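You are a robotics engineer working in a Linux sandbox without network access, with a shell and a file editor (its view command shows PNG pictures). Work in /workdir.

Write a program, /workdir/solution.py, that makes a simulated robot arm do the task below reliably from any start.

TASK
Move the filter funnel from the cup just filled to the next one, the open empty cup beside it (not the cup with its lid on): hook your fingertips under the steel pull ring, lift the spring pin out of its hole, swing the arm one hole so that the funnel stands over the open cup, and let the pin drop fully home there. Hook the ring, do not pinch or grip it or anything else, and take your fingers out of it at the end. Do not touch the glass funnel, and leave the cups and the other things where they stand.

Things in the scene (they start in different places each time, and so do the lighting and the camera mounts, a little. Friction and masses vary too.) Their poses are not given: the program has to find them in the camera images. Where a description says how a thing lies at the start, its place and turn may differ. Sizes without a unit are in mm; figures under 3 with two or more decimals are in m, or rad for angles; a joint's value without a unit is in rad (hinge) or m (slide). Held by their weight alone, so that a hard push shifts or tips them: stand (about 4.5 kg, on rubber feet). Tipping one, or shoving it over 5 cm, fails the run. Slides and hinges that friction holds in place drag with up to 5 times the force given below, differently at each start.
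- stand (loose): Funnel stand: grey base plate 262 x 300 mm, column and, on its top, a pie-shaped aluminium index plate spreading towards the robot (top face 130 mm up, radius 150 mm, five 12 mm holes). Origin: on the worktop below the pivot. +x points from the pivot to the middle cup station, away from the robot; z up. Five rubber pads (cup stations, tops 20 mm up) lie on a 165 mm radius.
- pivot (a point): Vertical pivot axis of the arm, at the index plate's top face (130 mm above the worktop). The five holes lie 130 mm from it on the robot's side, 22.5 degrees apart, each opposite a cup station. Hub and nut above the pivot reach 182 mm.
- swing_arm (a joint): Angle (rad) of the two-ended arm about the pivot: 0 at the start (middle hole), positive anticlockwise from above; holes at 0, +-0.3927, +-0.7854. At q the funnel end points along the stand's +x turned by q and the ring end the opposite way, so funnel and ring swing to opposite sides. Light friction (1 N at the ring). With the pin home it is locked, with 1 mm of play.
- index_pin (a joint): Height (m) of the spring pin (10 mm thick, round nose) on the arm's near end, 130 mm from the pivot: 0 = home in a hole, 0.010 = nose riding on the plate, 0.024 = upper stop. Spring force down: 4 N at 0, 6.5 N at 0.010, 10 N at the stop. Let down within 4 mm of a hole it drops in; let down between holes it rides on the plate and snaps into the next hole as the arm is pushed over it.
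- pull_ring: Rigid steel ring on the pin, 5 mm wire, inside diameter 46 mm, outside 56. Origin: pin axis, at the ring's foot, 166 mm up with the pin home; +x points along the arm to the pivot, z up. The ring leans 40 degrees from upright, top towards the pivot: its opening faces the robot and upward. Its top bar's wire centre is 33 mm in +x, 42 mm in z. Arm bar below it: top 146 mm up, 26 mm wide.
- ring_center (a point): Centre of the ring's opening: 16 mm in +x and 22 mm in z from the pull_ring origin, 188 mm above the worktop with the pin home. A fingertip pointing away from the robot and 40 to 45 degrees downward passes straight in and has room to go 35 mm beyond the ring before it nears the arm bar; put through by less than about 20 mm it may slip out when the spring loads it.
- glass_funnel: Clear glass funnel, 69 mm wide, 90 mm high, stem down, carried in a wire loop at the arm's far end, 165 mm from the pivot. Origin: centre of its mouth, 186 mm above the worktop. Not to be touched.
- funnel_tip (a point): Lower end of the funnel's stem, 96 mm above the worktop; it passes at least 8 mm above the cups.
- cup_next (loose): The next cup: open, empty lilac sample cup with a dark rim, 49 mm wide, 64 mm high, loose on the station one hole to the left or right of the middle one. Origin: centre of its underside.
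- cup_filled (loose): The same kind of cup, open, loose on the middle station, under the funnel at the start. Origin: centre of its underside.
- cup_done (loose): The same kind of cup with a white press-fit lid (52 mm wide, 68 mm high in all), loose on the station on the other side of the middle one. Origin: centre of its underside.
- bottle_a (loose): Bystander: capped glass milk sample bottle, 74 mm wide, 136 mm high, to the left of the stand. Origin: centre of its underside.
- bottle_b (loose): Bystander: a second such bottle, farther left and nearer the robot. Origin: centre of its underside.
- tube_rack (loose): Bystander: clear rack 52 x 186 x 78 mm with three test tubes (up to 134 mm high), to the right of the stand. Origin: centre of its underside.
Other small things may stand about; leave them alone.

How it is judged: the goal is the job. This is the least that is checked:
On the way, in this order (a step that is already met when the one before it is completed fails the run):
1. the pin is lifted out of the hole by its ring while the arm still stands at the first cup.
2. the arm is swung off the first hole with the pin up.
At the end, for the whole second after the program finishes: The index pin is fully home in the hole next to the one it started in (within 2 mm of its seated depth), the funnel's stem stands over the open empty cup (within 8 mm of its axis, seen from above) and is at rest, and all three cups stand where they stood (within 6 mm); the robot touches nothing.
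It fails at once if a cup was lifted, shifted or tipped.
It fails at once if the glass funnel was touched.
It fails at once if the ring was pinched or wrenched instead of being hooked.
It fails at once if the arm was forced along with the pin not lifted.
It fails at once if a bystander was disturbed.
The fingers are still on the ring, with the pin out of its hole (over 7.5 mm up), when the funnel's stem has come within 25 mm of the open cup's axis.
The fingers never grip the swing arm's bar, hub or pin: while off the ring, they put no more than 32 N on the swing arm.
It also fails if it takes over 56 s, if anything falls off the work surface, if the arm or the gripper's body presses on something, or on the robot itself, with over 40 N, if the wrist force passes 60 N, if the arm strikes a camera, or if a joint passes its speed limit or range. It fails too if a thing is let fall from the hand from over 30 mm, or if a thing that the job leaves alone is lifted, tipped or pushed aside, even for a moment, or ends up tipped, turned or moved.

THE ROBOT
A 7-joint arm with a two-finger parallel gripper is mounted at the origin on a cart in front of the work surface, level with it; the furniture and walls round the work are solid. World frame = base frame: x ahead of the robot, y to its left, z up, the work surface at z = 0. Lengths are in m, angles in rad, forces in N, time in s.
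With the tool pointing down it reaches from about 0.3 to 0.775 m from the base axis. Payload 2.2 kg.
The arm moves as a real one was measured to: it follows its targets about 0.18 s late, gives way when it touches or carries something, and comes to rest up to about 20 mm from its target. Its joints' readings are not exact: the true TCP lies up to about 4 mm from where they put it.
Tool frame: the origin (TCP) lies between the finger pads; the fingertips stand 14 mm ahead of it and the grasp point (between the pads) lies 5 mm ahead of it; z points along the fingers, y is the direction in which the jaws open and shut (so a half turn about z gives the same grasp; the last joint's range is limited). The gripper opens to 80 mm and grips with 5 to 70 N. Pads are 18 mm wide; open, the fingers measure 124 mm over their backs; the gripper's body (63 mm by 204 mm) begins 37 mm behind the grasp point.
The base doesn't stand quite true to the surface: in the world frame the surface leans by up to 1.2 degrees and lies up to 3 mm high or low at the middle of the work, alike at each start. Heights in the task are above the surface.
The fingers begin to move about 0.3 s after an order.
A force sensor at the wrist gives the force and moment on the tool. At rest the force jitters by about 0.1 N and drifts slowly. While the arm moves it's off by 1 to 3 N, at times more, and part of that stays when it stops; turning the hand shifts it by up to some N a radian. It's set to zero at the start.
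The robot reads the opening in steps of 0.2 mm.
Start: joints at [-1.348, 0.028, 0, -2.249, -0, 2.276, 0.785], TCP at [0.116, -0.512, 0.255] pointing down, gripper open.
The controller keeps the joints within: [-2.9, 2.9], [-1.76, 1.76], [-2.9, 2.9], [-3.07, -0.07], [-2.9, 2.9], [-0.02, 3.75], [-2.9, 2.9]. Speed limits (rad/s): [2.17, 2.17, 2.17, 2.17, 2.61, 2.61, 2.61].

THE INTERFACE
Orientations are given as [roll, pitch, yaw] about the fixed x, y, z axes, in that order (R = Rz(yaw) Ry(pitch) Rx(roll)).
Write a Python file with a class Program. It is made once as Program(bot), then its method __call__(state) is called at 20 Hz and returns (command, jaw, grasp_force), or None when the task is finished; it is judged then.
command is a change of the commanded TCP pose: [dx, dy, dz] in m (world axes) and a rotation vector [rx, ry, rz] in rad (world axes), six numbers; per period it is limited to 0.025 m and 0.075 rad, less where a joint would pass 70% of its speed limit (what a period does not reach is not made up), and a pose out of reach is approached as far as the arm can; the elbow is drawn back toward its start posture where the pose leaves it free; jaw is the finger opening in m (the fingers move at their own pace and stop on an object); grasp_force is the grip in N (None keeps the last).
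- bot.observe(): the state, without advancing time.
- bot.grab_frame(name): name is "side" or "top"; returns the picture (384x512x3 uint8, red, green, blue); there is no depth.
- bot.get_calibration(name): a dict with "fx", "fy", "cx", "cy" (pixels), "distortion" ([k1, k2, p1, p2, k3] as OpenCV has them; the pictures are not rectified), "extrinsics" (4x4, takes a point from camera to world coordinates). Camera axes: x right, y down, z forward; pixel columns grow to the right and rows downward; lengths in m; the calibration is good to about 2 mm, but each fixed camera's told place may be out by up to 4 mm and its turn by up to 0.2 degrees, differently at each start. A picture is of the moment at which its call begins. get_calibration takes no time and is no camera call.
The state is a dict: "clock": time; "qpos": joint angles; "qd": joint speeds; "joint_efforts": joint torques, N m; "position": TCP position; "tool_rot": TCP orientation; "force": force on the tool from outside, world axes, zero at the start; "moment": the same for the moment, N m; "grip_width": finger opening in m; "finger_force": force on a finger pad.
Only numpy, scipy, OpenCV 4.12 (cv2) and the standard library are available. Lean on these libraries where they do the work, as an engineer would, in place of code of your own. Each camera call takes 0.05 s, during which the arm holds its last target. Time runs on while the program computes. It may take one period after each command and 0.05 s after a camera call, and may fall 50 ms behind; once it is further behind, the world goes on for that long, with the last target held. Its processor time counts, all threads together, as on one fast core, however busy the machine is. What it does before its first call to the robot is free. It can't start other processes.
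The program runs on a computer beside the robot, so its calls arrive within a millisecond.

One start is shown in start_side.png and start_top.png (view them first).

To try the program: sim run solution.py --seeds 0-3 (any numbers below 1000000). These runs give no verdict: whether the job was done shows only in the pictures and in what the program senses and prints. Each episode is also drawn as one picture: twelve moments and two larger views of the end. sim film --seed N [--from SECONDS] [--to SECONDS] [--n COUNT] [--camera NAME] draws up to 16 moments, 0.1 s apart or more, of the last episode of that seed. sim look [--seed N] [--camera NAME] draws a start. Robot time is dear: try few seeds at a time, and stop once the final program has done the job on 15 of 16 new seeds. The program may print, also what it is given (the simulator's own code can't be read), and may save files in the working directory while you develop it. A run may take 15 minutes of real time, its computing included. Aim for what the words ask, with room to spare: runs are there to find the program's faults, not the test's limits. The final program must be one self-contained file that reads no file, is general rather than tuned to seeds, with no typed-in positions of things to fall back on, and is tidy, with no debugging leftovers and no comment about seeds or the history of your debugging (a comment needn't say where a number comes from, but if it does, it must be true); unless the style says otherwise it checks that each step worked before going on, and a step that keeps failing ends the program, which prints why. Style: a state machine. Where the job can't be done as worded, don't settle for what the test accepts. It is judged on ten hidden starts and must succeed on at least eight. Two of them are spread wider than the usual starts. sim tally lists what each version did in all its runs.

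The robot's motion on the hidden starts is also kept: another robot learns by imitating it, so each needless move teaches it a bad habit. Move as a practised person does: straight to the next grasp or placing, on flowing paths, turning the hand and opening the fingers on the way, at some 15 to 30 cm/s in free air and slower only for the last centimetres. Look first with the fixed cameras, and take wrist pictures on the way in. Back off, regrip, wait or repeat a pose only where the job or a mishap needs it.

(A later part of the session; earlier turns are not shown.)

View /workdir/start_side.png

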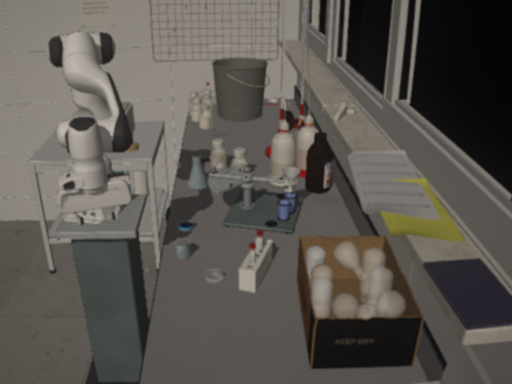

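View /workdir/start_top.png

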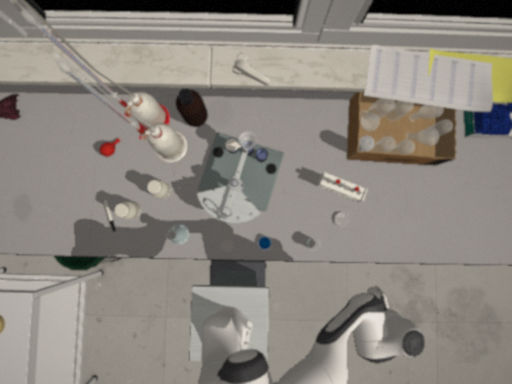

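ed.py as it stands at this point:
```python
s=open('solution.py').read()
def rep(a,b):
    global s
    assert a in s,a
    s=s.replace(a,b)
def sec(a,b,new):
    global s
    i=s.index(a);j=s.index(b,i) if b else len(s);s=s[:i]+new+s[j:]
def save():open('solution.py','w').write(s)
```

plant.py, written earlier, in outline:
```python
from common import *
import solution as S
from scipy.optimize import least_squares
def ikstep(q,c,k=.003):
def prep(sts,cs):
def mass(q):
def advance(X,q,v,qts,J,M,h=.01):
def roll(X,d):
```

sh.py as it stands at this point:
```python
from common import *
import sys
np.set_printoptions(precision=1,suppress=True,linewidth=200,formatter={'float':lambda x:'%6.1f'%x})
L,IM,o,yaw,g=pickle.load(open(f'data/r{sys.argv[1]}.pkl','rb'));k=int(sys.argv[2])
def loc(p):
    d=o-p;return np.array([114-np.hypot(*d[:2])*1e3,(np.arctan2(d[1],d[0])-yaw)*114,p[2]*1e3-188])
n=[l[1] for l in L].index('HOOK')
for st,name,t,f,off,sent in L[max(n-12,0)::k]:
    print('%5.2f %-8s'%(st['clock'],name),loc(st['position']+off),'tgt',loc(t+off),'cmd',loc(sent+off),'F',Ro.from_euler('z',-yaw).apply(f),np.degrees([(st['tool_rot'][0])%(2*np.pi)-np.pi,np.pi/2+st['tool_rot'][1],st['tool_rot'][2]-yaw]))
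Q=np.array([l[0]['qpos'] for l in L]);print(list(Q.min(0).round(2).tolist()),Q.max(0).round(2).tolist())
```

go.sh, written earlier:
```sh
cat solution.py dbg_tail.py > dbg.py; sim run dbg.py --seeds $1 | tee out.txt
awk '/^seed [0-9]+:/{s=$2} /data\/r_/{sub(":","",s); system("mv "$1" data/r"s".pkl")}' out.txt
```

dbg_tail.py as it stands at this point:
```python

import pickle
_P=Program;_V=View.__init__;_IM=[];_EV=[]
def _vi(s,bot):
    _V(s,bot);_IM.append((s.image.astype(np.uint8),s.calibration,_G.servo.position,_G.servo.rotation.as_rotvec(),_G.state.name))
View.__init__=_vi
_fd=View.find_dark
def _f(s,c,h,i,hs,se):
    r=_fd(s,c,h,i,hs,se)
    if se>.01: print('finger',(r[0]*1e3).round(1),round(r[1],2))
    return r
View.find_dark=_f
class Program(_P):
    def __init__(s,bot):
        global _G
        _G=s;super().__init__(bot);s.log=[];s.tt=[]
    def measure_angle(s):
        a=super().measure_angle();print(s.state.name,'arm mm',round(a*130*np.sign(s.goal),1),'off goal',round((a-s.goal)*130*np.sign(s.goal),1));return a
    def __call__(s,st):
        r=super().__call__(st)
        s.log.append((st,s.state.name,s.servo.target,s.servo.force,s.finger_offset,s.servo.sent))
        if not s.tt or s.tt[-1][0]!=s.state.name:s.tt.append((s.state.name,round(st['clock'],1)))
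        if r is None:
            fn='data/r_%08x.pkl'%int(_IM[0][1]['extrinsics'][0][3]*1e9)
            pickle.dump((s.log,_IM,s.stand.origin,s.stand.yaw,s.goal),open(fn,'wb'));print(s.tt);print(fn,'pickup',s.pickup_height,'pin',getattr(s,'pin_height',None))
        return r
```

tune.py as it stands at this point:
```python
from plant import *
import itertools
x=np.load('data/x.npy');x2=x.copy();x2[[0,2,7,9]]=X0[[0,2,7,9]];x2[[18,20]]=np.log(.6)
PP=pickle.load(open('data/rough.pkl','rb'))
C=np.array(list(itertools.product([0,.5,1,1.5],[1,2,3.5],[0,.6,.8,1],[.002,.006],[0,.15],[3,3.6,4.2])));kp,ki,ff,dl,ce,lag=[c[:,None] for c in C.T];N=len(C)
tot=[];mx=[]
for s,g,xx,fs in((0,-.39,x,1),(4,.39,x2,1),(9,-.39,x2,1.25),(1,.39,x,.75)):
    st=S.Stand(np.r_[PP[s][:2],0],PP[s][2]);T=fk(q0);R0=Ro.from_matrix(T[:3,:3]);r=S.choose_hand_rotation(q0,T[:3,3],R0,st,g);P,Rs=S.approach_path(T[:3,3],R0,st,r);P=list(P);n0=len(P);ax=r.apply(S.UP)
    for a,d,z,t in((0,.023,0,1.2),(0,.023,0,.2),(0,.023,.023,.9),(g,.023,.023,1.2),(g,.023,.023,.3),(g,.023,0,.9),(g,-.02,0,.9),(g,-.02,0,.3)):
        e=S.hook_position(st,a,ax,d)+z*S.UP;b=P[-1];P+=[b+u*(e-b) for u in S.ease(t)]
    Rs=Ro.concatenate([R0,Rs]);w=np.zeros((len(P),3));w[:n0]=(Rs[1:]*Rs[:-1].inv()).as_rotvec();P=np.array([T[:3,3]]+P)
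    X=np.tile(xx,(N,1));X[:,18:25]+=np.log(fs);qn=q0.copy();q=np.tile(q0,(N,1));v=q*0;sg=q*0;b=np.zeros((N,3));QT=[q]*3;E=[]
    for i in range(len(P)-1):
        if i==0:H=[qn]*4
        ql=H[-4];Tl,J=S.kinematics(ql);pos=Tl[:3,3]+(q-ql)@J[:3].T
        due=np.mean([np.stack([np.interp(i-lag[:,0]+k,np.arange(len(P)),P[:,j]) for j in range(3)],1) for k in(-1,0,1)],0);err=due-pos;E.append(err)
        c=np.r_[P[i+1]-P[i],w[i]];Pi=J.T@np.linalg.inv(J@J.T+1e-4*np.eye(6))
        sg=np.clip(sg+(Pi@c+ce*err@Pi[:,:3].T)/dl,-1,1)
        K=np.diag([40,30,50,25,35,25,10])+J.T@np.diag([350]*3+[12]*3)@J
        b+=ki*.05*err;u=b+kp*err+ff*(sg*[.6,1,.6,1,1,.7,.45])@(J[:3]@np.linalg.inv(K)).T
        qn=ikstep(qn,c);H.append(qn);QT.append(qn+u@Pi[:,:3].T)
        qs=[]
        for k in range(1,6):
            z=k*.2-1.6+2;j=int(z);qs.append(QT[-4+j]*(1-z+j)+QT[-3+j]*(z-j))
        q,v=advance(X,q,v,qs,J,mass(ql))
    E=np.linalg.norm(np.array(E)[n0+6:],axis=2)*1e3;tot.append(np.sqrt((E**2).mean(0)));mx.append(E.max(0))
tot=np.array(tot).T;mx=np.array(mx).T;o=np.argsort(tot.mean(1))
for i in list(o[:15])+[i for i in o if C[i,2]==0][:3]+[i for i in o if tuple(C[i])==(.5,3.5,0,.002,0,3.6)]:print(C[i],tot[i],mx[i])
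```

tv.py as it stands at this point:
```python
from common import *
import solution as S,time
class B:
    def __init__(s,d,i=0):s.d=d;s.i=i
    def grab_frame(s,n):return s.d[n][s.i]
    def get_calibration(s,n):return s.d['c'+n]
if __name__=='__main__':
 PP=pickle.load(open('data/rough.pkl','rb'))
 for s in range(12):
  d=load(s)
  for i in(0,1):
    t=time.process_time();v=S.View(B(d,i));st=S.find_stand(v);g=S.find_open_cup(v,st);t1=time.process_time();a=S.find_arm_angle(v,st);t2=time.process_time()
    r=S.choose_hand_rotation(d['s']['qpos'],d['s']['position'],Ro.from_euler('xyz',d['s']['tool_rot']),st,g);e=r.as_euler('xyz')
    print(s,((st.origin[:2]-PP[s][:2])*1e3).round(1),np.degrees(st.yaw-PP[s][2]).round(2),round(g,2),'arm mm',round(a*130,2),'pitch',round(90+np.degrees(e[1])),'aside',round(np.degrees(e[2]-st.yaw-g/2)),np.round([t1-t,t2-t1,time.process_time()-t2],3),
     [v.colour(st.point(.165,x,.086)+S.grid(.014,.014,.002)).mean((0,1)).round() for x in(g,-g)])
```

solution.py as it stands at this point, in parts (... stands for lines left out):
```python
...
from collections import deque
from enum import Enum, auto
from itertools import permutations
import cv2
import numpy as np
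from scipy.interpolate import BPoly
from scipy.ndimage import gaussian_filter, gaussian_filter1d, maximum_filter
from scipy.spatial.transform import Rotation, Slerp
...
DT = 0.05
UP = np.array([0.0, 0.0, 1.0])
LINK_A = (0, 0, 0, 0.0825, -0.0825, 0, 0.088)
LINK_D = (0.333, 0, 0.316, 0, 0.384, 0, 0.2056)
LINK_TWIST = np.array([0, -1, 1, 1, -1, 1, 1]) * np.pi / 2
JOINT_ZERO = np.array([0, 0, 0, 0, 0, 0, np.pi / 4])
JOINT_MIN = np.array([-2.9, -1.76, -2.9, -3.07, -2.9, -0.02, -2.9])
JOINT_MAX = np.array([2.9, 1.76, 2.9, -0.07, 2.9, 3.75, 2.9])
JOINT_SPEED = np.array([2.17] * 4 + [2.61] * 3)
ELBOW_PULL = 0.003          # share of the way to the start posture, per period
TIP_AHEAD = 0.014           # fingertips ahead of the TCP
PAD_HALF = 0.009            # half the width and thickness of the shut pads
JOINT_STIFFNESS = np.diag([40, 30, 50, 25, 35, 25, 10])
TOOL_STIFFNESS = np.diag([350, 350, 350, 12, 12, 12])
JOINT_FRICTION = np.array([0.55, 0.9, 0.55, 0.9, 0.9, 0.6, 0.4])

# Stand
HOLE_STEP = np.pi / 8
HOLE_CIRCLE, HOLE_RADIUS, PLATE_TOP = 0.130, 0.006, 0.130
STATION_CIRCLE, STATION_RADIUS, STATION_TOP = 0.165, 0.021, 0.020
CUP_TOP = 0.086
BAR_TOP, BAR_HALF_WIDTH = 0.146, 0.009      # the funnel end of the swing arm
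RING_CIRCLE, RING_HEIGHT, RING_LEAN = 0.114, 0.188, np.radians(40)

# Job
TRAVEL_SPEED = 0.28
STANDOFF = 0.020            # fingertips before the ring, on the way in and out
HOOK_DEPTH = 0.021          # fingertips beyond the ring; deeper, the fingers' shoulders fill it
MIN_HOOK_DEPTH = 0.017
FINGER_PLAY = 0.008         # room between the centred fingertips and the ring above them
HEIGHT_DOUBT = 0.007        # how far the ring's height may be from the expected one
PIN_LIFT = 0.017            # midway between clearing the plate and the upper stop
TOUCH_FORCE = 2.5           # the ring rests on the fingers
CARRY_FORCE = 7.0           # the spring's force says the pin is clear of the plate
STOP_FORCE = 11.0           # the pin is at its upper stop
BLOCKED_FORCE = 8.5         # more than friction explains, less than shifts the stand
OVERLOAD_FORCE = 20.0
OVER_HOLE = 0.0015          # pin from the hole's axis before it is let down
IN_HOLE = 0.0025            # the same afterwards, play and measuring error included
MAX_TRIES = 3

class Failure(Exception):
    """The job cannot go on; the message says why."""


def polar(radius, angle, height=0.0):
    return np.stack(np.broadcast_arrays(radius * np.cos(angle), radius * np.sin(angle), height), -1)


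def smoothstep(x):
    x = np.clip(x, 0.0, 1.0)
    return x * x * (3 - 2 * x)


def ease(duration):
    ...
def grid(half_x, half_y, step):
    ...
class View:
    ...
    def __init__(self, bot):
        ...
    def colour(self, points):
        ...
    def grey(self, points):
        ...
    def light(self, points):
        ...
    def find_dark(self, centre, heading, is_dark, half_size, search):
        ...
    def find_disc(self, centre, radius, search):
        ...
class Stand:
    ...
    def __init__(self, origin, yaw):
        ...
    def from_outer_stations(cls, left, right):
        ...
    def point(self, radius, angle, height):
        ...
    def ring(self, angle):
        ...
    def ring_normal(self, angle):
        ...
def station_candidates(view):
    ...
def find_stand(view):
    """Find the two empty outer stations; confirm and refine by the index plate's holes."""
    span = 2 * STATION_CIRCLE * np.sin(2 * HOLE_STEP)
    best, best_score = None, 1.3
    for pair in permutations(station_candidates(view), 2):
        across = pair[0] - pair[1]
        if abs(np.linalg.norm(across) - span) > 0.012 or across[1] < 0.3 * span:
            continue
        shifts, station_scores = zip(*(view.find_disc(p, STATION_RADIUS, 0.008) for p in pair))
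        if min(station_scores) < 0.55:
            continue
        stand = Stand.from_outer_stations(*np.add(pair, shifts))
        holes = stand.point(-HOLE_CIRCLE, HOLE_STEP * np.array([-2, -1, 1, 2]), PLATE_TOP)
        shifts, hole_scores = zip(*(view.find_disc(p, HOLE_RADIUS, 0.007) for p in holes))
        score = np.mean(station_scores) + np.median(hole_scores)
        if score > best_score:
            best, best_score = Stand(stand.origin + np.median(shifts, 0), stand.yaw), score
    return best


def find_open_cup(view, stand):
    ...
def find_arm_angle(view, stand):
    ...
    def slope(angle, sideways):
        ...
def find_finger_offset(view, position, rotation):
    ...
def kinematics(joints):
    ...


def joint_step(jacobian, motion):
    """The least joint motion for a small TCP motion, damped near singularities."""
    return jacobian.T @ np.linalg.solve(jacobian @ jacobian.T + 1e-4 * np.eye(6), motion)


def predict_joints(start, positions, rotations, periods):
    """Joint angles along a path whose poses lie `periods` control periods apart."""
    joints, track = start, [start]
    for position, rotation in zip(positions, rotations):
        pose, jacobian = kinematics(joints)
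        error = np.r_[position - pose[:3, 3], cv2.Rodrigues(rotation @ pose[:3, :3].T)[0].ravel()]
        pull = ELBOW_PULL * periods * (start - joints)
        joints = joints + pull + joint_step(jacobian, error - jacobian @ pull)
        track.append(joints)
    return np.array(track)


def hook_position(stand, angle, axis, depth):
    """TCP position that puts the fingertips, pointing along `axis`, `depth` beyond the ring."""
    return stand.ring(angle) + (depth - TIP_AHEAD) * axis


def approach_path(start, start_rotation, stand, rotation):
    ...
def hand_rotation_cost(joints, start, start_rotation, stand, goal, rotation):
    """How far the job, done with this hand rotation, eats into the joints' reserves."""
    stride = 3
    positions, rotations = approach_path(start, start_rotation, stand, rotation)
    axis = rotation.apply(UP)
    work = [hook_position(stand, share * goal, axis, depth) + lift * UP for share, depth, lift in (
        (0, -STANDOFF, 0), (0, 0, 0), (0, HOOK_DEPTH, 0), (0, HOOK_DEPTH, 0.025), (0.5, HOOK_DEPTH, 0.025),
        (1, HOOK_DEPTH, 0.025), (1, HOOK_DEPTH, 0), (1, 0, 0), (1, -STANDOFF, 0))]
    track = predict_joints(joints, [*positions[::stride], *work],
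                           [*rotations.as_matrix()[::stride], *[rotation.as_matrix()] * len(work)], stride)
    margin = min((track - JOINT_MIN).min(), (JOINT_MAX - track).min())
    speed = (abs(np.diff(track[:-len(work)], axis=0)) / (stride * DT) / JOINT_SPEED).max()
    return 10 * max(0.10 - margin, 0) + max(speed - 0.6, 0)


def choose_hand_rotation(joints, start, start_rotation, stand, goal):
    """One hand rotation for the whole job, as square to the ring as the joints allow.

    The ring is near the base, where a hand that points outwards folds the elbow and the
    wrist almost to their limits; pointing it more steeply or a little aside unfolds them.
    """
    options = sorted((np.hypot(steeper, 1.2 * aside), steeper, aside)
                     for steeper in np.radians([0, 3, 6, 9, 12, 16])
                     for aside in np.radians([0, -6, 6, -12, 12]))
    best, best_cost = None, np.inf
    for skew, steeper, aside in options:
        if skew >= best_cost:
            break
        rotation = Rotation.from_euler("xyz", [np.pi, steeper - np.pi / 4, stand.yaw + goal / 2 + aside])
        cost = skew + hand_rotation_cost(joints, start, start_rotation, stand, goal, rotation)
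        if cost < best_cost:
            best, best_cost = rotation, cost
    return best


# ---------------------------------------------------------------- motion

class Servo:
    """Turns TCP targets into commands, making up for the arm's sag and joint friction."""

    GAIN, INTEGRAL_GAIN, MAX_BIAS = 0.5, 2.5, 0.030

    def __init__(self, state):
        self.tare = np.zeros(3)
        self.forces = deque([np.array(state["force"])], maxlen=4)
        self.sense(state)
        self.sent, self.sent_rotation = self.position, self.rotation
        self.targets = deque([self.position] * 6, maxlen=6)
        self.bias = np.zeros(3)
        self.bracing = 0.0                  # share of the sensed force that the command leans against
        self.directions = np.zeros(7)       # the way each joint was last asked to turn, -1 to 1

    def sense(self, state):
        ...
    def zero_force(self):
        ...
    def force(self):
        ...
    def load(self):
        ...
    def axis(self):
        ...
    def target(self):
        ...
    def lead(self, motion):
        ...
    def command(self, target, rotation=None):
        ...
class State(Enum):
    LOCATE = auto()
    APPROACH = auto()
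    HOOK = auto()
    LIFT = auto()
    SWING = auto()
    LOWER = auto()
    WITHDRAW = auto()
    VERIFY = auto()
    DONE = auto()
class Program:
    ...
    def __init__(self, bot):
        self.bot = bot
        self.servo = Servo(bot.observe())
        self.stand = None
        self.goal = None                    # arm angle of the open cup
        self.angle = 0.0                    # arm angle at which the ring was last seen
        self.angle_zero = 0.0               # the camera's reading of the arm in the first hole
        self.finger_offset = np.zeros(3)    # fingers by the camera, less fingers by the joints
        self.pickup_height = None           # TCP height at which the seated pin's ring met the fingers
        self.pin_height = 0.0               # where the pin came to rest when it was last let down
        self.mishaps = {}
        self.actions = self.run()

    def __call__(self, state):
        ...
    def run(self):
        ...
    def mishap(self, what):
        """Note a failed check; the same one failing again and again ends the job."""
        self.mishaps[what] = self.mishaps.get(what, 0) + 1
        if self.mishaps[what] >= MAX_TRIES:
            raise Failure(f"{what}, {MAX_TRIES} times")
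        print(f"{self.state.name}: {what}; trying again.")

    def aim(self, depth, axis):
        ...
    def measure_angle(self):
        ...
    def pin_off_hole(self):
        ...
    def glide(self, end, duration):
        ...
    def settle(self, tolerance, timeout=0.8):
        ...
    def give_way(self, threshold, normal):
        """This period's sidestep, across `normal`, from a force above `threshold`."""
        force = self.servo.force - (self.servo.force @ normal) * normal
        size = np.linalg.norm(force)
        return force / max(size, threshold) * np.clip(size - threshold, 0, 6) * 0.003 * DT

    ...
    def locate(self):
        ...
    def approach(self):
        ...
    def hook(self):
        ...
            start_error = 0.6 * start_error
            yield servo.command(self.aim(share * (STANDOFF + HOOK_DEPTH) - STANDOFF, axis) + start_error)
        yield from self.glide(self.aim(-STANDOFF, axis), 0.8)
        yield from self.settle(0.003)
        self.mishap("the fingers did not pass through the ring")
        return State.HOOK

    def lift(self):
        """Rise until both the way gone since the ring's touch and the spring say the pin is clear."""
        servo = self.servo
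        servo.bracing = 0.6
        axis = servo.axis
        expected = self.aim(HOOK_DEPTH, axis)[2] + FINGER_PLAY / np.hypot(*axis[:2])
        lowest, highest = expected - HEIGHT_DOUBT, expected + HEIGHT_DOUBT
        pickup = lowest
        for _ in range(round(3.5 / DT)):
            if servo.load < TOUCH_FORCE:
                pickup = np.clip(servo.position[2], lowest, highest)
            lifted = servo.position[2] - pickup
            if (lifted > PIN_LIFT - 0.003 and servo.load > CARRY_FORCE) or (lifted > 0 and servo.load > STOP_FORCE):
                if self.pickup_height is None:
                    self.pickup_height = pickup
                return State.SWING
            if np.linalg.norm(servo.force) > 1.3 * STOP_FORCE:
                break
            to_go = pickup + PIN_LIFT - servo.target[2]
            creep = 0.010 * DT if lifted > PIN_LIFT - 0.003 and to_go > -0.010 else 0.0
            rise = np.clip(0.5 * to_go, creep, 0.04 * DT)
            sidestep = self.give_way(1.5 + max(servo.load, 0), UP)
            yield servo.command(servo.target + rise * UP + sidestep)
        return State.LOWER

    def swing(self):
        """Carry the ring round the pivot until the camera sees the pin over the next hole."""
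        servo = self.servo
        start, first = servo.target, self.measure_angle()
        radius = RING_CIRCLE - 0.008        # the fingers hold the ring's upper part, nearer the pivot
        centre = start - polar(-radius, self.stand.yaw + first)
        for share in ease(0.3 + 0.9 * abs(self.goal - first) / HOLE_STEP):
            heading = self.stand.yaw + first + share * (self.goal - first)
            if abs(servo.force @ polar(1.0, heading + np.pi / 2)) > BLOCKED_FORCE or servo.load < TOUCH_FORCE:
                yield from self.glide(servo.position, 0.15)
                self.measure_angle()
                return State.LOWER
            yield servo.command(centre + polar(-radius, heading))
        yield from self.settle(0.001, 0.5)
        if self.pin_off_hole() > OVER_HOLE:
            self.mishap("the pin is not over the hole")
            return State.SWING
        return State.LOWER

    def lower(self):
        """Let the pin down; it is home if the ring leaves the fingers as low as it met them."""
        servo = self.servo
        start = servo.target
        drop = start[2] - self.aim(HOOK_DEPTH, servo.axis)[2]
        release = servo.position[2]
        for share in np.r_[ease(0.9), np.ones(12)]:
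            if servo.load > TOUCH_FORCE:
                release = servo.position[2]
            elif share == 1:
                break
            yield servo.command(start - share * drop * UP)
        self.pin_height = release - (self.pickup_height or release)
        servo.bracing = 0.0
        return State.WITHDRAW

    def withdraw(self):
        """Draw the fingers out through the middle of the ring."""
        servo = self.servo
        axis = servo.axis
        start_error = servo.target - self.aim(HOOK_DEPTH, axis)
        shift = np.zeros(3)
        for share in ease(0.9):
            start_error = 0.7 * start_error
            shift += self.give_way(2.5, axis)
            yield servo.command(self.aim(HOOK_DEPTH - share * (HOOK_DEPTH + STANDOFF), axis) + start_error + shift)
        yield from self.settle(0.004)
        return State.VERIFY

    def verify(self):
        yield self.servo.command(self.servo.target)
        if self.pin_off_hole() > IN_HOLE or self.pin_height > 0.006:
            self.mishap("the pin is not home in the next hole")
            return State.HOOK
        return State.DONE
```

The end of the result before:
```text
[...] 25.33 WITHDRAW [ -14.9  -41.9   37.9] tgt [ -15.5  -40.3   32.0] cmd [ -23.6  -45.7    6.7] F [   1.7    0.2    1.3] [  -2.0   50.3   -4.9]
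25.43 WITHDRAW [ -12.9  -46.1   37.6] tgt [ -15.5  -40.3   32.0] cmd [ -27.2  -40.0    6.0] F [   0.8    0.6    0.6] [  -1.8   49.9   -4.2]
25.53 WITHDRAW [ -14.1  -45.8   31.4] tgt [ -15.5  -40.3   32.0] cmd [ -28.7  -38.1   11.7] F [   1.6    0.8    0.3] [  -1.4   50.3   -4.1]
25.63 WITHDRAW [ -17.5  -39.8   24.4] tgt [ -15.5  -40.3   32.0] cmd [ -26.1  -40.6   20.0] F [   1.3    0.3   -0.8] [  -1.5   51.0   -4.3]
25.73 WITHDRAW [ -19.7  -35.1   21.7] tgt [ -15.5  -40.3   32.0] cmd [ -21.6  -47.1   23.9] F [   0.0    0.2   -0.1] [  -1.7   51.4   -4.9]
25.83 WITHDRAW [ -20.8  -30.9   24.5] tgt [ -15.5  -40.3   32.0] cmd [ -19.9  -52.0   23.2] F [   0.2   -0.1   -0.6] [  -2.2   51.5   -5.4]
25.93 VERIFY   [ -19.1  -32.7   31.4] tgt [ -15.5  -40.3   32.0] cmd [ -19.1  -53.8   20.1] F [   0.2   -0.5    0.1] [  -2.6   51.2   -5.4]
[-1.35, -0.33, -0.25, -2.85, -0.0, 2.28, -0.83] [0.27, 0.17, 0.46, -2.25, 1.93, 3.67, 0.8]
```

```bash
cd /workdir; python3 - <<'E'
from ed import *
rep("CARRY_FORCE = 7.0 ","CARRY_FORCE = 7.5 ")
rep("STOP_FORCE = 11.0 ","SNUG_FORCE = 1.5            # push into the ring that keeps it from sliding off the fingers\nSTOP_FORCE = 10.5 ")
rep("[0.55, 0.9, 0.55, 0.9, 0.9, 0.6, 0.4]","[0.5, 0.85, 0.5, 0.85, 0.5, 0.5, 0.3]")
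sec("def predict_joints","def hook_position",'''def easy_turn(jacobian, shift):
    """The slight turn of the hand that lets the arm make a small shift with little joint motion.

    Near the ring the wrist is almost singular: holding the hand's heading exactly would spin it.
    """
    linear, angular = jacobian[:3], jacobian[3:]
    mobility = np.linalg.solve(np.eye(7) + 9 * angular.T @ angular, linear.T)
    return angular @ mobility @ np.linalg.solve(linear @ mobility, shift)


def predict_joints(start, positions, rotations, periods):
    """Joint angles along poses `periods` control periods apart; a rotation of None is left easy."""
    joints, track = start, [start]
    for position, rotation in zip(positions, rotations):
        pose, jacobian = kinematics(joints)
        shift = position - pose[:3, 3]
        if rotation is None:
            turn = easy_turn(jacobian, shift)
        else:
            turn = cv2.Rodrigues(rotation @ pose[:3, :3].T)[0].ravel()
        pull = ELBOW_PULL * periods * (start - joints)
        joints = joints + pull + joint_step(jacobian, np.r_[shift, turn] - jacobian @ pull)
        track.append(joints)
    return np.array(track)


''')
rep("*[rotation.as_matrix()] * len(work)","*[None] * len(work)")
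rep("        self.bracing = 0.0                  # share of the sensed force that the command leans against\n","")
rep("GAIN, INTEGRAL_GAIN, MAX_BIAS = 0.5, 2.5, 0.030","""GAIN, INTEGRAL_GAIN, MAX_BIAS = 0.5, 2.5, 0.030
    BRACING = 0.6           # share of the ring's load that the command leans against
    FORCE_GAIN = 0.001      # a force error counts as this much position error, m/N""")
sec("    def lead","# ------",'''    def lead(self, jacobian, motion, load):
        """How far the command must lead the TCP to overcome joint friction and a load."""
        self.directions = np.clip(self.directions + joint_step(jacobian, motion) / 0.003, -1, 1)
        stiffness = JOINT_STIFFNESS + jacobian.T @ TOOL_STIFFNESS @ jacobian
        torque = JOINT_FRICTION * self.directions - load @ jacobian[:3]
        return jacobian[:3] @ np.linalg.solve(stiffness, torque)

    def command(self, target, rotation=None, inward=None):
        """The action for one period, with the fingers shut.

        Without a `rotation` the hand turns as suits the arm. With `inward`, while the ring hangs
        on the fingers, the hand keeps a light push in that direction instead of a position.
        """
        jacobian = kinematics(self.joints)[1]
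        planned = np.zeros(6)
        if rotation is not None:
            planned = np.r_[target - self.target, (rotation * self.sent_rotation.inv()).as_rotvec()]
            self.sent_rotation = rotation

        def motion(shift):
            return np.r_[shift, planned[3:] + easy_turn(jacobian, shift - planned[:3])]

        due = np.mean(list(self.targets)[:3], 0)        # the arm follows its targets late
        self.error, load = due - self.position, np.zeros(3)
        error = self.error
        if inward is not None and self.load > TOUCH_FORCE:
            self.error = across(error, inward)
            error = self.error + inward * self.FORCE_GAIN * (self.force @ inward + SNUG_FORCE)
            load = self.BRACING * across(self.force, inward).clip(-STOP_FORCE, STOP_FORCE)
        self.bias = np.clip(self.bias + self.INTEGRAL_GAIN * DT * error, -self.MAX_BIAS, self.MAX_BIAS)
        lead = self.lead(jacobian, motion(target - self.target + 0.05 * error), load)
        self.targets.append(target)
        step = target + lead + self.bias + self.GAIN * error - self.sent
        step *= 0.024 / max(np.linalg.norm(step), 0.024)
        self.sent = self.sent + step
        return motion(step), 0.0, 20.0


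''')
rep("""        self.error, load = due - self.position, np.zeros(3)
        error = self.error
""","        error, load = due - self.position, np.zeros(3)\n")
rep("""            self.error = across(error, inward)
            error = self.error + inward""","            error = across(error, inward) + inward")
rep("def smoothstep",'''def across(vector, direction):
    """The part of a vector that is square to a unit direction."""
    return vector - (vector @ direction) * direction


def smoothstep''')
rep("across = pair[0] - pair[1]","gap = pair[0] - pair[1]");rep("norm(across) - span) > 0.012 or across[1]","norm(gap) - span) > 0.012 or gap[1]")
rep("self.servo.force - (self.servo.force @ normal) * normal","across(self.servo.force, normal)")
sec("        self.pickup_height = None","        self.mishaps","        self.pin_drop = 0.0                 # how far the pin followed the fingers down\n")
rep("    def measure_angle",'''    def inward(self, angle):
        """Direction from the ring to the pivot."""
        return polar(1.0, self.stand.yaw + angle)

    def measure_angle''')
sec("    def lift",None,'''    def lift(self):
        """Rise until both the hand's height and the spring's force say that the pin is clear."""
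        servo = self.servo
        axis = servo.axis
        pickup = self.aim(HOOK_DEPTH, axis)[2] + FINGER_PLAY / np.hypot(*axis[:2])
        top = pickup + PIN_LIFT
        while servo.target[2] < top + 2 * HEIGHT_DOUBT and np.linalg.norm(servo.force) < 1.4 * STOP_FORCE:
            if servo.position[2] > top - HEIGHT_DOUBT:
                if servo.load > CARRY_FORCE:
                    return State.SWING
                if servo.load < TOUCH_FORCE:
                    break
            elif servo.position[2] > pickup and servo.load > STOP_FORCE:
                return State.SWING
            speed = np.interp(top - servo.target[2], [0.002, 0.010], [0.012, 0.04])
            sidestep = self.give_way(1.5, UP) if servo.load < TOUCH_FORCE else 0.0
            yield servo.command(servo.target + speed * DT * UP + sidestep, inward=self.inward(self.angle))
        print("LIFT: the pin did not come up with the fingers.")
        return State.LOWER

    def swing(self):
        """Carry the ring round the pivot until the camera sees the pin over the next hole."""
        servo = self.servo
        radius = RING_CIRCLE - 0.010        # the fingers hold the ring's upper part, nearer the pivot
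        for _ in range(MAX_TRIES):
            first, turn = self.angle, self.goal - self.angle
            centre = servo.position + radius * self.inward(first)
            centre[2] = servo.target[2]
            for share in np.r_[ease(0.2 + 0.9 * abs(turn) / HOLE_STEP), np.ones(16)]:
                inward = self.inward(first + share * turn)
                sideways = np.cross(UP, inward)
                if abs(servo.force @ sideways) > BLOCKED_FORCE or servo.load < TOUCH_FORCE / 2:
                    print("SWING: the arm is held back or the ring has left the fingers.")
                    yield servo.command(servo.position)
                    self.measure_angle()
                    return State.LOWER
                if share == 1 and abs((servo.target - servo.position) @ sideways) < 0.0007:
                    break
                # The spring's force tells the pin's height: keep it between the plate and the stop.
                centre[2] += 0.006 * DT * (np.clip(servo.load, CARRY_FORCE, STOP_FORCE - 1) - servo.load)
                yield servo.command(centre - radius * inward, inward=inward)
            if self.pin_off_hole() < OVER_HOLE:
                break
        return State.LOWER

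    def lower(self):
        """Let the pin down until the ring leaves the fingers, and note how far it came."""
        servo = self.servo
        start, top = servo.target, servo.position[2]
        drop = start[2] - self.aim(HOOK_DEPTH, servo.axis)[2]
        for share in np.r_[ease(0.9), np.ones(12)]:
            if servo.load < TOUCH_FORCE:
                break
            yield servo.command(start - share * drop * UP, inward=self.inward(self.angle))
        self.pin_drop = top - servo.position[2]
        return State.WITHDRAW

    def withdraw(self):
        """Draw the fingers out through the middle of the ring."""
        servo = self.servo
        axis = servo.axis
        start_depth = (servo.position - self.aim(0.0, axis)) @ axis
        start_error, sidestep = servo.target - self.aim(start_depth, axis), np.zeros(3)
        for share in ease(0.8):
            start_error = 0.7 * start_error
            sidestep = sidestep + self.give_way(TOUCH_FORCE, axis)
            depth = start_depth - share * (start_depth + STANDOFF)
            yield servo.command(self.aim(depth, axis) + start_error + sidestep)
        yield from self.settle(0.005)
        if (servo.position - self.aim(0.0, axis)) @ axis > -STANDOFF / 2:
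            self.mishap("the fingers did not come out of the ring")
            return State.WITHDRAW
        return State.VERIFY

    def verify(self):
        """Home: the arm stands at the hole and the pin sank farther than the plate would let it."""
        yield self.servo.command(self.servo.target)
        if self.pin_off_hole() > IN_HOLE or self.pin_drop < PIN_DEPTH:
            self.mishap("the pin is not home in the next hole")
            return State.HOOK
        return State.DONE
''')
rep("CUP_TOP = 0.086","CUP_TOP = 0.086\nPIN_DEPTH = 0.010")
save()
E
sed -i "s/,'pickup',s.pickup_height,'pin',getattr(s,'pin_height',None)/,'drop',round(s.pin_drop*1e3,1)/" dbg_tail.py
cat > free.py <<'E'
from plant import *
x=np.load('data/x.npy');x2=x.copy();x2[[0,2,7,9]]=X0[[0,2,7,9]];x2[[18,20]]=np.log(.6)
PP=pickle.load(open('data/rough.pkl','rb'))
def state(q):
    T=fk(q);return dict(qpos=q,position=T[:3,3],tool_rot=Ro.from_matrix(T[:3,:3]).as_euler('xyz'),force=np.zeros(3))
def run(st,g,fs=1):
    sv=S.Servo(state(q0));r=S.choose_hand_rotation(q0,sv.position,sv.rotation,st,g);P,Rs=S.approach_path(sv.position,sv.rotation,st,r);P=list(P);n0=len(P);ax=r.apply(S.UP)
    for a,d,z,t in((0,-.02,0,.15),(0,.021,0,1.1),(0,.021,0,.1),(0,.021,.03,1),(g,.021,.03,1.2),(g,.021,.03,2),(g,.021,0,.9),(g,-.02,0,.9),(g,-.02,0,.3)):
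        e=S.hook_position(st,a,ax,d)+z*S.UP;b=P[-1];P+=[b+u*(e-b) for u in S.ease(t)]
    X=x2[None].copy();X[:,18:25]+=np.log(fs);q=q0[None].copy();v=q*0;QT=[q0]*3;E=[];Q=[];sk=[]
    for i,p in enumerate(P):
        sv.sense(state(q[0]));E.append(np.linalg.norm(np.mean(list(sv.targets)[:3],0)-sv.position));Q.append(q[0]);c=sv.command(p,Rs[i] if i<n0 else None)[0];QT.append(ikstep(QT[-1],c));qs=[]
        if i in(n0+25,len(P)-25):sk.append(np.degrees(np.arccos(sv.axis@st.ring_normal(0 if i==n0+25 else g))))
        for k in range(1,6):
            z=k*.2+.4;j=int(z);qs.append(QT[-4+j]*(1-z+j)+QT[-3+j]*(z-j))
        q,v=advance(X,q,v,qs,S.kinematics(q[0])[1],mass(q[0]))
    E=np.array(E[n0+3:])*1e3;Q=np.array(Q);QT=np.array(QT);e=r.as_euler('xyz')
    return np.array([90+np.degrees(e[1]),np.degrees(e[2]-st.yaw-g/2),*sk,np.sqrt((E**2).mean()),E.max(),min((QT-S.JOINT_MIN).min(),(S.JOINT_MAX-QT).min()),(abs(np.diff(Q,axis=0))/.05/S.JOINT_SPEED).max(),np.ptp(Q[n0+3:],axis=0).max()]).round(2),Q[n0+25].round(2)
if __name__=='__main__':
  for s,g in enumerate([-1,1,-1,-1,1,-1,-1,1,-1,-1,1,1]):print(s,*run(S.Stand(np.r_[PP[s][:2],0],PP[s][2]),g*S.HOLE_STEP))
E
python3 free.py
```

```text
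0 [48.    6.   10.65 18.15  1.67  5.02  0.14  0.45  0.2 ] [-0.33  0.13  0.08 -2.76  0.33  3.6   0.63]
1 [45.    0.   13.89 10.88  1.62  3.8   0.21  0.64  0.28] [-0.21 -0.1  -0.03 -2.68  1.81  2.81 -1.38]
2 [51.   -0.   17.13 18.06  1.77  5.5   0.11  0.45  0.63] [-1.66 -0.16  1.41 -2.86  0.18  3.39  1.09]
3 [51.   -6.   18.55 13.92  1.68  5.15  0.11  0.36  0.26] [-0.24  0.02  0.08 -2.86  0.43  3.54  0.57]
4 [48.   -6.   10.34 18.71  1.79  4.34  0.13  0.51  0.28] [ 0.1   0.11  0.06 -2.78  0.48  3.61  0.56]
5 [54.    0.   17.88 18.72  1.7   4.83  0.11  0.3   0.25] [-0.27 -0.03  0.27 -2.87  0.51  3.46  0.55]
6 [54.   -0.   19.57 17.86  1.78  5.54  0.13  0.51  0.35] [-0.01 -0.02 -0.1  -2.85  0.53  3.42  0.42]
7 [54.   -0.   17.83 20.62  1.79  4.28  0.16  0.52  0.36] [ 0.29  0.02 -0.03 -2.78  0.65  3.42  0.35]
8 [54.   -0.   18.98 17.88  1.63  3.85  0.18  0.46  0.35] [ 0.05  0.02 -0.01 -2.8   0.57  3.42  0.41]
9 [51.    6.   15.83 21.65  1.82  6.34  0.2   0.59  0.35] [-0.07 -0.07 -0.03 -2.65  1.68  2.98 -1.11]
10 [51.    6.   20.55 14.65  1.84  6.41  0.21  0.63  0.3 ] [-0.1  -0.07 -0.07 -2.65  1.67  2.97 -1.11]
11 [48.    6.   18.85 11.26  1.65  4.23  0.17  0.6   0.33] [-0.02 -0.07  0.11 -2.64  1.9   2.94 -1.3 ]
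```

```bash
cd /workdir; bash go.sh 0; python3 sh.py 0 2 | sed -n 14,90p
```

```text
seed 0: ran (13.8 s, 0.15 s of it while the program computed)
  peaks (forces smoothed over 0.04 s; joint_speed as a share of its limit): {'wrist_N': 8.19, 'joint_speed': 0.33}
  printed:
    finger [-2.9 -1.4  0. ] 0.93
    SWING arm mm 45.5 off goal -5.6
    SWING arm mm 51.0 off goal -0.1
    VERIFY arm mm 51.5 off goal 0.4
    VERIFY: the pin is not home in the next hole; trying again.
    finger [-5.1 -0.8  0. ] 0.94
    SWING arm mm 51.4 off goal 0.3
    VERIFY arm mm 51.2 off goal 0.2
    Done: the funnel stands over the open cup and the pin is home.
    [('APPROACH', 0.0), ('HOOK', 2.8), ('LIFT', 4.0), ('SWING', 4.9), ('LOWER', 6.5), ('WITHDRAW', 7.2), ('VERIFY', 8.0), ('HOOK', 8.1), ('LIFT', 9.4), ('SWING', 10.6), ('LOWER', 10.8), ('WITHDRAW', 11.6), ('VERIFY', 12.4), ('DONE', 12.4)]
    data/r_1b2c3e26.pkl drop 13.7
seed 0 drawn, picture: /workdir/pics/film_17_0.png
1 run
 3.55 HOOK     [ -11.9    1.3   13.6] tgt [  -1.9   -0.2    2.1] cmd [   8.1    1.0    0.8] F [   0.0    0.4   -0.5] [   1.1   49.1   -6.2]
 3.65 HOOK     [  -7.4    2.0    8.7] tgt [   1.1    0.1   -1.2] cmd [  10.6    0.6   -2.4] F [  -0.1    0.0   -0.8] [   1.1   49.3   -6.2]
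 3.75 HOOK     [  -3.2    2.3    3.7] tgt [   3.2    0.3   -3.7] cmd [  12.4    0.2   -4.5] F [   0.2    0.1   -0.5] [   1.1   49.5   -6.1]
 3.85 HOOK     [   0.2    2.1   -0.6] tgt [   4.4    0.4   -5.1] cmd [  13.4   -0.1   -5.3] F [   0.5   -0.0   -0.1] [   1.0   49.6   -6.0]
 3.95 HOOK     [   2.8    1.8   -3.8] tgt [   4.6    0.4   -5.3] cmd [  13.0   -0.4   -4.8] F [   0.2    0.2   -0.6] [   1.0   49.7   -5.9]
 4.05 LIFT     [   4.5    1.6   -5.6] tgt [   4.6    0.4   -1.3] cmd [   7.2   -0.5    4.9] F [  -0.6    0.5   -0.0] [   0.9   49.8   -5.8]
 4.15 LIFT     [   5.0    1.4   -5.7] tgt [   4.6    0.4    2.7] cmd [   3.8   -0.6    8.7] F [  -0.8    0.5   -0.2] [   0.8   49.7   -5.7]
 4.25 LIFT     [   5.3    1.0   -4.5] tgt [   4.6    0.4    6.7] cmd [   3.1   -0.7   13.4] F [  -0.4    0.4   -0.7] [   0.7   49.6   -5.6]
 4.35 LIFT     [   5.9    0.6   -2.1] tgt [   4.6    0.4   10.7] cmd [   2.4   -0.6   18.8] F [  -0.6    0.3   -2.2] [   0.7   49.3   -5.5]
 4.45 LIFT     [   5.7    0.6    0.6] tgt [   4.6    0.4   14.7] cmd [   4.7   -0.2   28.4] F [  -0.9    0.4   -3.7] [   0.6   49.0   -5.4]
 4.55 LIFT     [   5.4    0.8    4.3] tgt [   4.6    0.4   18.2] cmd [   4.9   -0.4   33.7] F [  -1.1    0.4   -4.2] [   0.6   48.7   -5.4]
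 4.65 LIFT     [   5.1    0.8    8.0] tgt [   4.6    0.4   20.5] cmd [   5.8   -0.8   39.5] F [  -0.9    0.3   -6.2] [   0.7   48.9   -5.4]
 4.75 LIFT     [   5.1    0.8   12.3] tgt [   4.6    0.4   22.1] cmd [   6.0   -1.6   42.6] F [  -1.0   -0.2   -6.7] [   0.9   49.0   -5.5]
 4.85 LIFT     [   4.8    0.6   16.1] tgt [   4.6    0.4   23.3] cmd [   6.4   -1.9   45.4] F [  -1.1   -0.4   -7.9] [   1.1   49.0   -5.6]
 4.95 SWING    [   4.4    0.2   19.0] tgt [   4.6   -0.6   23.3] cmd [   6.6   -2.8   45.9] F [  -1.2    0.2   -8.2] [   1.2   49.1   -5.6]
 5.05 SWING    [   4.0   -0.7   21.3] tgt [   4.6   -3.3   23.3] cmd [   6.7   -7.0   45.6] F [  -1.4   -0.1   -8.0] [   1.3   49.1   -5.5]
 5.15 SWING    [   3.9   -1.1   22.4] tgt [   4.7   -7.3   23.3] cmd [   8.1  -13.5   45.5] F [  -1.3   -1.0   -8.4] [   1.3   49.0   -5.5]
 5.25 SWING    [   3.8   -2.2   22.5] tgt [   4.7  -12.4   23.3] cmd [  10.5  -22.1   43.8] F [  -1.4   -2.6   -7.9] [   1.3   49.0   -5.4]
 5.35 SWING    [   3.6   -4.5   22.5] tgt [   4.8  -18.0   23.3] cmd [  14.9  -30.7   41.9] F [  -0.7   -2.7   -7.9] [   1.4   49.0   -5.3]
 5.45 SWING    [   3.1   -9.0   22.4] tgt [   4.8  -23.8   23.3] cmd [  15.0  -38.2   40.9] F [  -1.4   -2.9   -7.8] [   1.6   49.1   -5.2]
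 5.55 SWING    [   2.6  -14.7   22.7] tgt [   4.9  -29.4   23.3] cmd [  14.0  -44.6   40.5] F [  -2.2   -2.8   -7.3] [   1.8   49.0   -4.9]
 5.65 SWING    [   1.9  -20.6   23.0] tgt [   5.0  -34.4   23.6] cmd [  12.9  -50.3   40.6] F [  -3.2   -2.5   -7.1] [   2.0   49.0   -4.7]
 5.75 SWING    [   1.0  -26.4   22.8] tgt [   5.1  -38.5   23.8] cmd [  12.5  -54.9   40.9] F [  -3.0   -2.5   -7.0] [   2.2   49.0   -4.5]
 5.85 SWING    [   0.1  -31.8   22.7] tgt [   5.1  -41.2   24.1] cmd [  11.8  -57.6   41.7] F [  -3.5   -1.9   -7.3] [   2.4   49.0   -4.3]
 5.95 SWING    [  -0.6  -36.6   22.7] tgt [   5.2  -42.2   24.4] cmd [  11.2  -58.5   42.5] F [  -3.4   -1.9   -6.9] [   2.6   49.0   -4.1]
 6.05 SWING    [  -0.7  -40.9   23.9] tgt [   5.2  -42.2   25.3] cmd [   8.0  -53.7   45.0] F [  -3.8   -0.2   -5.8] [   2.7   48.8   -3.9]
 6.20 SWING    [  -1.5  -43.4   24.2] tgt [  -1.1  -43.5   25.9] cmd [  -3.7  -50.4   48.2] F [  -3.0   -0.8   -6.6] [   2.8   48.8   -3.8]
 6.30 SWING    [  -1.8  -43.4   24.2] tgt [  -1.1  -45.6   26.2] cmd [   0.1  -54.9   48.6] F [  -1.9   -1.4   -7.0] [   2.9   48.8   -4.0]
 6.40 SWING    [  -2.3  -44.1   24.9] tgt [  -1.2  -46.8   26.5] cmd [   1.9  -57.1   49.1] F [  -1.7   -1.7   -6.9] [   3.1   48.8   -4.2]
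 6.50 SWING    [  -3.3  -46.0   25.5] tgt [  -1.2  -46.8   26.7] cmd [   1.0  -54.9   50.3] F [  -2.0   -0.7   -7.0] [   3.2   48.7   -4.1]
 6.65 LOWER    [  -3.5  -46.8   26.3] tgt [  -1.2  -46.8   25.7] cmd [   3.1  -57.1   45.6] F [  -1.7   -1.5   -6.6] [   3.2   48.6   -4.1]
 6.75 LOWER    [  -3.5  -46.9   26.5] tgt [  -1.2  -46.8   22.7] cmd [   4.6  -58.5   40.3] F [  -2.4   -1.1   -6.6] [   3.2   48.6   -4.1]
 6.85 LOWER    [  -3.5  -46.9   26.5] tgt [  -1.2  -46.8   18.5] cmd [   4.5  -58.7   35.7] F [  -2.3   -1.2   -6.5] [   3.2   48.6   -4.1]
 6.95 LOWER    [  -3.7  -46.8   25.7] tgt [  -1.2  -46.8   13.4] cmd [   4.7  -58.6   28.8] F [  -1.9   -1.4   -5.7] [   3.2   48.7   -4.0]
 7.05 LOWER    [  -4.2  -46.7   23.3] tgt [  -1.2  -46.8    8.1] cmd [   5.4  -57.9   21.6] F [  -0.9   -1.2   -5.2] [   3.1   49.0   -4.0]
 7.15 WITHDRAW [  -4.6  -46.9   19.6] tgt [  -4.0  -44.8    7.9] cmd [  -5.2  -47.1   19.3] F [  -1.2   -0.2   -2.2] [   3.1   49.3   -4.0]
 7.25 WITHDRAW [  -3.5  -48.3   18.7] tgt [  -8.1  -42.3   11.5] cmd [  -9.0  -43.6   19.1] F [  -1.3    0.3    0.2] [   3.0   48.9   -4.0]
 7.35 WITHDRAW [  -4.0  -47.4   18.1] tgt [ -11.1  -40.8   14.6] cmd [ -11.6  -41.9   18.0] F [   0.1    0.8    0.0] [   2.9   48.5   -4.0]
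 7.45 WITHDRAW [  -5.5  -44.9   16.7] tgt [ -13.7  -39.7   17.5] cmd [ -15.4  -40.5   20.8] F [   0.2    0.3   -0.1] [   2.7   48.5   -4.0]
 7.55 WITHDRAW [  -7.3  -42.3   15.0] tgt [ -16.1  -38.8   20.2] cmd [ -19.2  -39.7   25.2] F [   0.4    0.4   -0.2] [   2.4   48.5   -4.0]
 7.65 WITHDRAW [  -9.2  -40.8   14.0] tgt [ -18.1  -38.1   22.6] cmd [ -22.3  -38.9   29.9] F [   0.3    0.2   -0.7] [   2.3   48.5   -4.0]
 7.75 WITHDRAW [ -11.6  -40.4   15.4] tgt [ -19.7  -37.6   24.5] cmd [ -24.6  -37.8   33.4] F [   0.2    0.4   -0.8] [   2.3   48.4   -3.8]
 7.85 WITHDRAW [ -14.1  -40.2   19.5] tgt [ -20.5  -37.3   25.6] cmd [ -26.2  -36.8   34.3] F [   0.5    0.5   -0.4] [   2.3   48.1   -3.8]
 7.95 WITHDRAW [ -16.5  -39.5   24.4] tgt [ -20.7  -37.3   25.7] cmd [ -26.7  -36.4   33.0] F [   0.1    0.5   -0.0] [   2.4   47.7   -3.7]
 8.05 HOOK     [ -21.0  -37.4   27.6] tgt [ -22.1  -37.0   25.2] cmd [ -23.4  -38.1   27.7] F [  -0.0   -0.1   -0.1] [   2.5   47.4   -3.8]
 8.25 HOOK     [ -23.8  -35.8   27.6] tgt [ -20.5  -37.8   23.6] cmd [ -16.0  -42.0   24.1] F [  -0.0   -0.1   -0.0] [   2.4   47.5   -3.8]
 8.35 HOOK     [ -23.8  -35.9   27.4] tgt [ -18.2  -38.6   21.1] cmd [ -13.4  -43.0   21.2] F [   0.1   -0.1    0.1] [   2.4   47.5   -3.7]
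 8.45 HOOK     [ -23.1  -36.5   26.1] tgt [ -15.3  -39.6   17.8] cmd [  -9.7  -44.3   17.5] F [  -0.2    0.1    0.1] [   2.4   47.6   -3.7]
 8.55 HOOK     [ -21.4  -37.3   23.8] tgt [ -12.0  -40.6   14.0] cmd [  -5.5  -45.3   13.4] F [   0.1    0.2   -0.2] [   2.4   47.8   -3.8]
 8.65 HOOK     [ -18.5  -38.2   20.6] tgt [  -8.5  -41.9    9.9] cmd [  -1.2  -46.3    9.1] F [   0.1   -0.3   -0.2] [   2.4   48.1   -3.8]
 8.75 HOOK     [ -14.7  -39.0   16.7] tgt [  -5.0  -43.2    5.9] cmd [   2.6  -47.5    5.0] F [   0.1    0.4    0.3] [   2.3   48.3   -3.9]
 8.85 HOOK     [ -10.5  -39.6   12.3] tgt [  -1.8  -44.4    2.1] cmd [   5.6  -49.4    1.3] F [  -0.2    0.5   -0.2] [   2.2   48.7   -4.0]
 8.95 HOOK     [  -6.4  -40.4    7.7] tgt [   1.0  -45.6   -1.2] cmd [   7.9  -51.4   -1.8] F [  -0.4   -0.3   -0.1] [   2.1   49.0   -4.1]
 9.05 HOOK     [  -3.0  -42.0    3.5] tgt [   3.1  -46.5   -3.6] cmd [   9.8  -52.8   -4.0] F [  -1.2    0.1    0.9] [   2.0   49.2   -4.2]
 9.15 HOOK     [  -1.0  -44.2    0.3] tgt [   4.2  -47.0   -5.0] cmd [  11.6  -53.1   -5.5] F [  -2.7    0.8    1.8] [   2.0   49.4   -4.2]
 9.25 HOOK     [  -0.0  -45.7   -1.9] tgt [   4.4  -47.0   -5.1] cmd [  12.9  -53.1   -6.1] F [  -3.9    0.8    2.7] [   2.0   49.4   -4.2]
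 9.35 HOOK     [   0.4  -46.1   -3.4] tgt [   4.4  -47.0   -5.1] cmd [  14.3  -53.5   -6.6] F [  -4.6    1.2    2.9] [   2.0   49.5   -4.2]
 9.45 LIFT     [   0.9  -46.3   -4.0] tgt [   3.1  -46.8   -1.1] cmd [   6.7  -48.6    2.8] F [  -6.1    1.6    3.8] [   2.0   49.5   -4.2]
 9.55 LIFT     [   1.0  -46.4   -3.9] tgt [   1.4  -46.5    2.9] cmd [   4.7  -47.7    6.6] F [  -7.1    1.7    3.3] [   2.0   49.5   -4.2]
 9.65 LIFT     [   1.0  -46.4   -3.6] tgt [  -0.2  -46.2    6.9] cmd [   3.3  -47.7   11.5] F [  -6.8    1.3    2.3] [   2.0   49.4   -4.2]
 9.75 LIFT     [   0.7  -46.4   -3.2] tgt [  -1.5  -45.9   10.9] cmd [   1.5  -47.9   18.0] F [  -5.4    1.1   -0.3] [   2.0   49.4   -4.2]
 9.85 LIFT     [   0.3  -46.3   -2.5] tgt [  -1.9  -45.8   14.9] cmd [   0.1  -48.7   29.3] F [  -3.3    1.0   -3.6] [   1.9   49.3   -4.1]
 9.95 LIFT     [  -0.0  -46.5   -0.8] tgt [  -1.9  -45.8   18.2] cmd [   0.2  -48.0   36.0] F [  -2.5    1.0   -3.5] [   2.0   49.2   -4.1]
10.05 LIFT     [   0.8  -48.5    7.1] tgt [  -1.9  -45.8   20.5] cmd [   0.1  -46.2   38.7] F [  -2.6    1.2   -4.2] [   2.4   48.6   -4.2]
10.15 LIFT     [   0.2  -47.7   13.0] tgt [  -1.9  -45.8   22.1] cmd [   1.1  -44.9   42.2] F [  -1.2    1.9   -6.1] [   2.8   48.7   -4.6]
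10.25 LIFT     [  -0.3  -47.1   17.4] tgt [  -1.9  -45.8   23.3] cmd [   1.2  -45.6   44.1] F [  -1.3    1.4   -6.9] [   3.2   48.7   -4.8]
10.35 LIFT     [  -0.6  -46.8   20.3] tgt [  -1.9  -45.8   24.5] cmd [   1.7  -45.1   45.4] F [  -0.6    1.5   -7.3] [   3.4   48.7   -5.0]
10.45 LIFT     [  -0.7  -46.7   22.1] tgt [  -1.9  -45.8   25.7] cmd [   1.5  -44.7   46.5] F [  -1.0    1.9   -7.2] [   3.5   48.7   -5.1]
10.55 LIFT     [  -0.8  -46.8   22.9] tgt [  -1.9  -45.8   26.9] cmd [   1.6  -44.1   48.3] F [  -0.8    2.1   -7.5] [   3.6   48.8   -5.1]
10.65 SWING    [  -0.8  -46.8   23.4] tgt [  -0.8  -46.6   26.9] cmd [   8.4  -47.6   47.2] F [  -0.4    2.1   -7.6] [   3.6   48.8   -5.1]
10.75 LOWER    [  -0.8  -46.8   23.7] tgt [  -0.8  -46.5   26.6] cmd [   8.2  -46.9   47.6] F [  -0.4    2.1   -7.3] [   3.7   48.8   -5.2]
10.90 LOWER    [  -0.8  -46.7   23.7] tgt [  -0.8  -46.5   24.5] cmd [  10.5  -48.4   43.2] F [  -0.4    2.5   -7.3] [   3.7   48.8   -5.2]
11.00 LOWER    [  -0.8  -46.7   23.7] tgt [  -0.8  -46.5   20.8] cmd [  11.6  -49.7   40.4] F [  -0.3    2.5   -7.3] [   3.7   48.8   -5.2]
11.10 LOWER    [  -0.9  -46.7   23.6] tgt [  -0.8  -46.5   16.1] cmd [  11.7  -50.2   35.6] F [  -0.0    2.3   -7.3] [   3.7   48.8   -5.2]
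11.20 LOWER    [  -1.0  -46.7   23.3] tgt [  -0.8  -46.5   10.8] cmd [  11.9  -50.3   28.9] F [   0.1    2.2   -7.2] [   3.7   48.9   -5.2]
11.30 LOWER    [  -1.1  -46.6   21.7] tgt [  -0.8  -46.5    5.6] cmd [  12.1  -50.7   20.9] F [   0.4    1.8   -6.5] [   3.6   49.0   -5.1]
11.40 LOWER    [  -1.1  -46.5   17.8] tgt [  -0.8  -46.5    0.8] cmd [  12.1  -50.6   13.7] F [   0.3    1.8   -5.8] [   3.4   49.4   -5.0]
```

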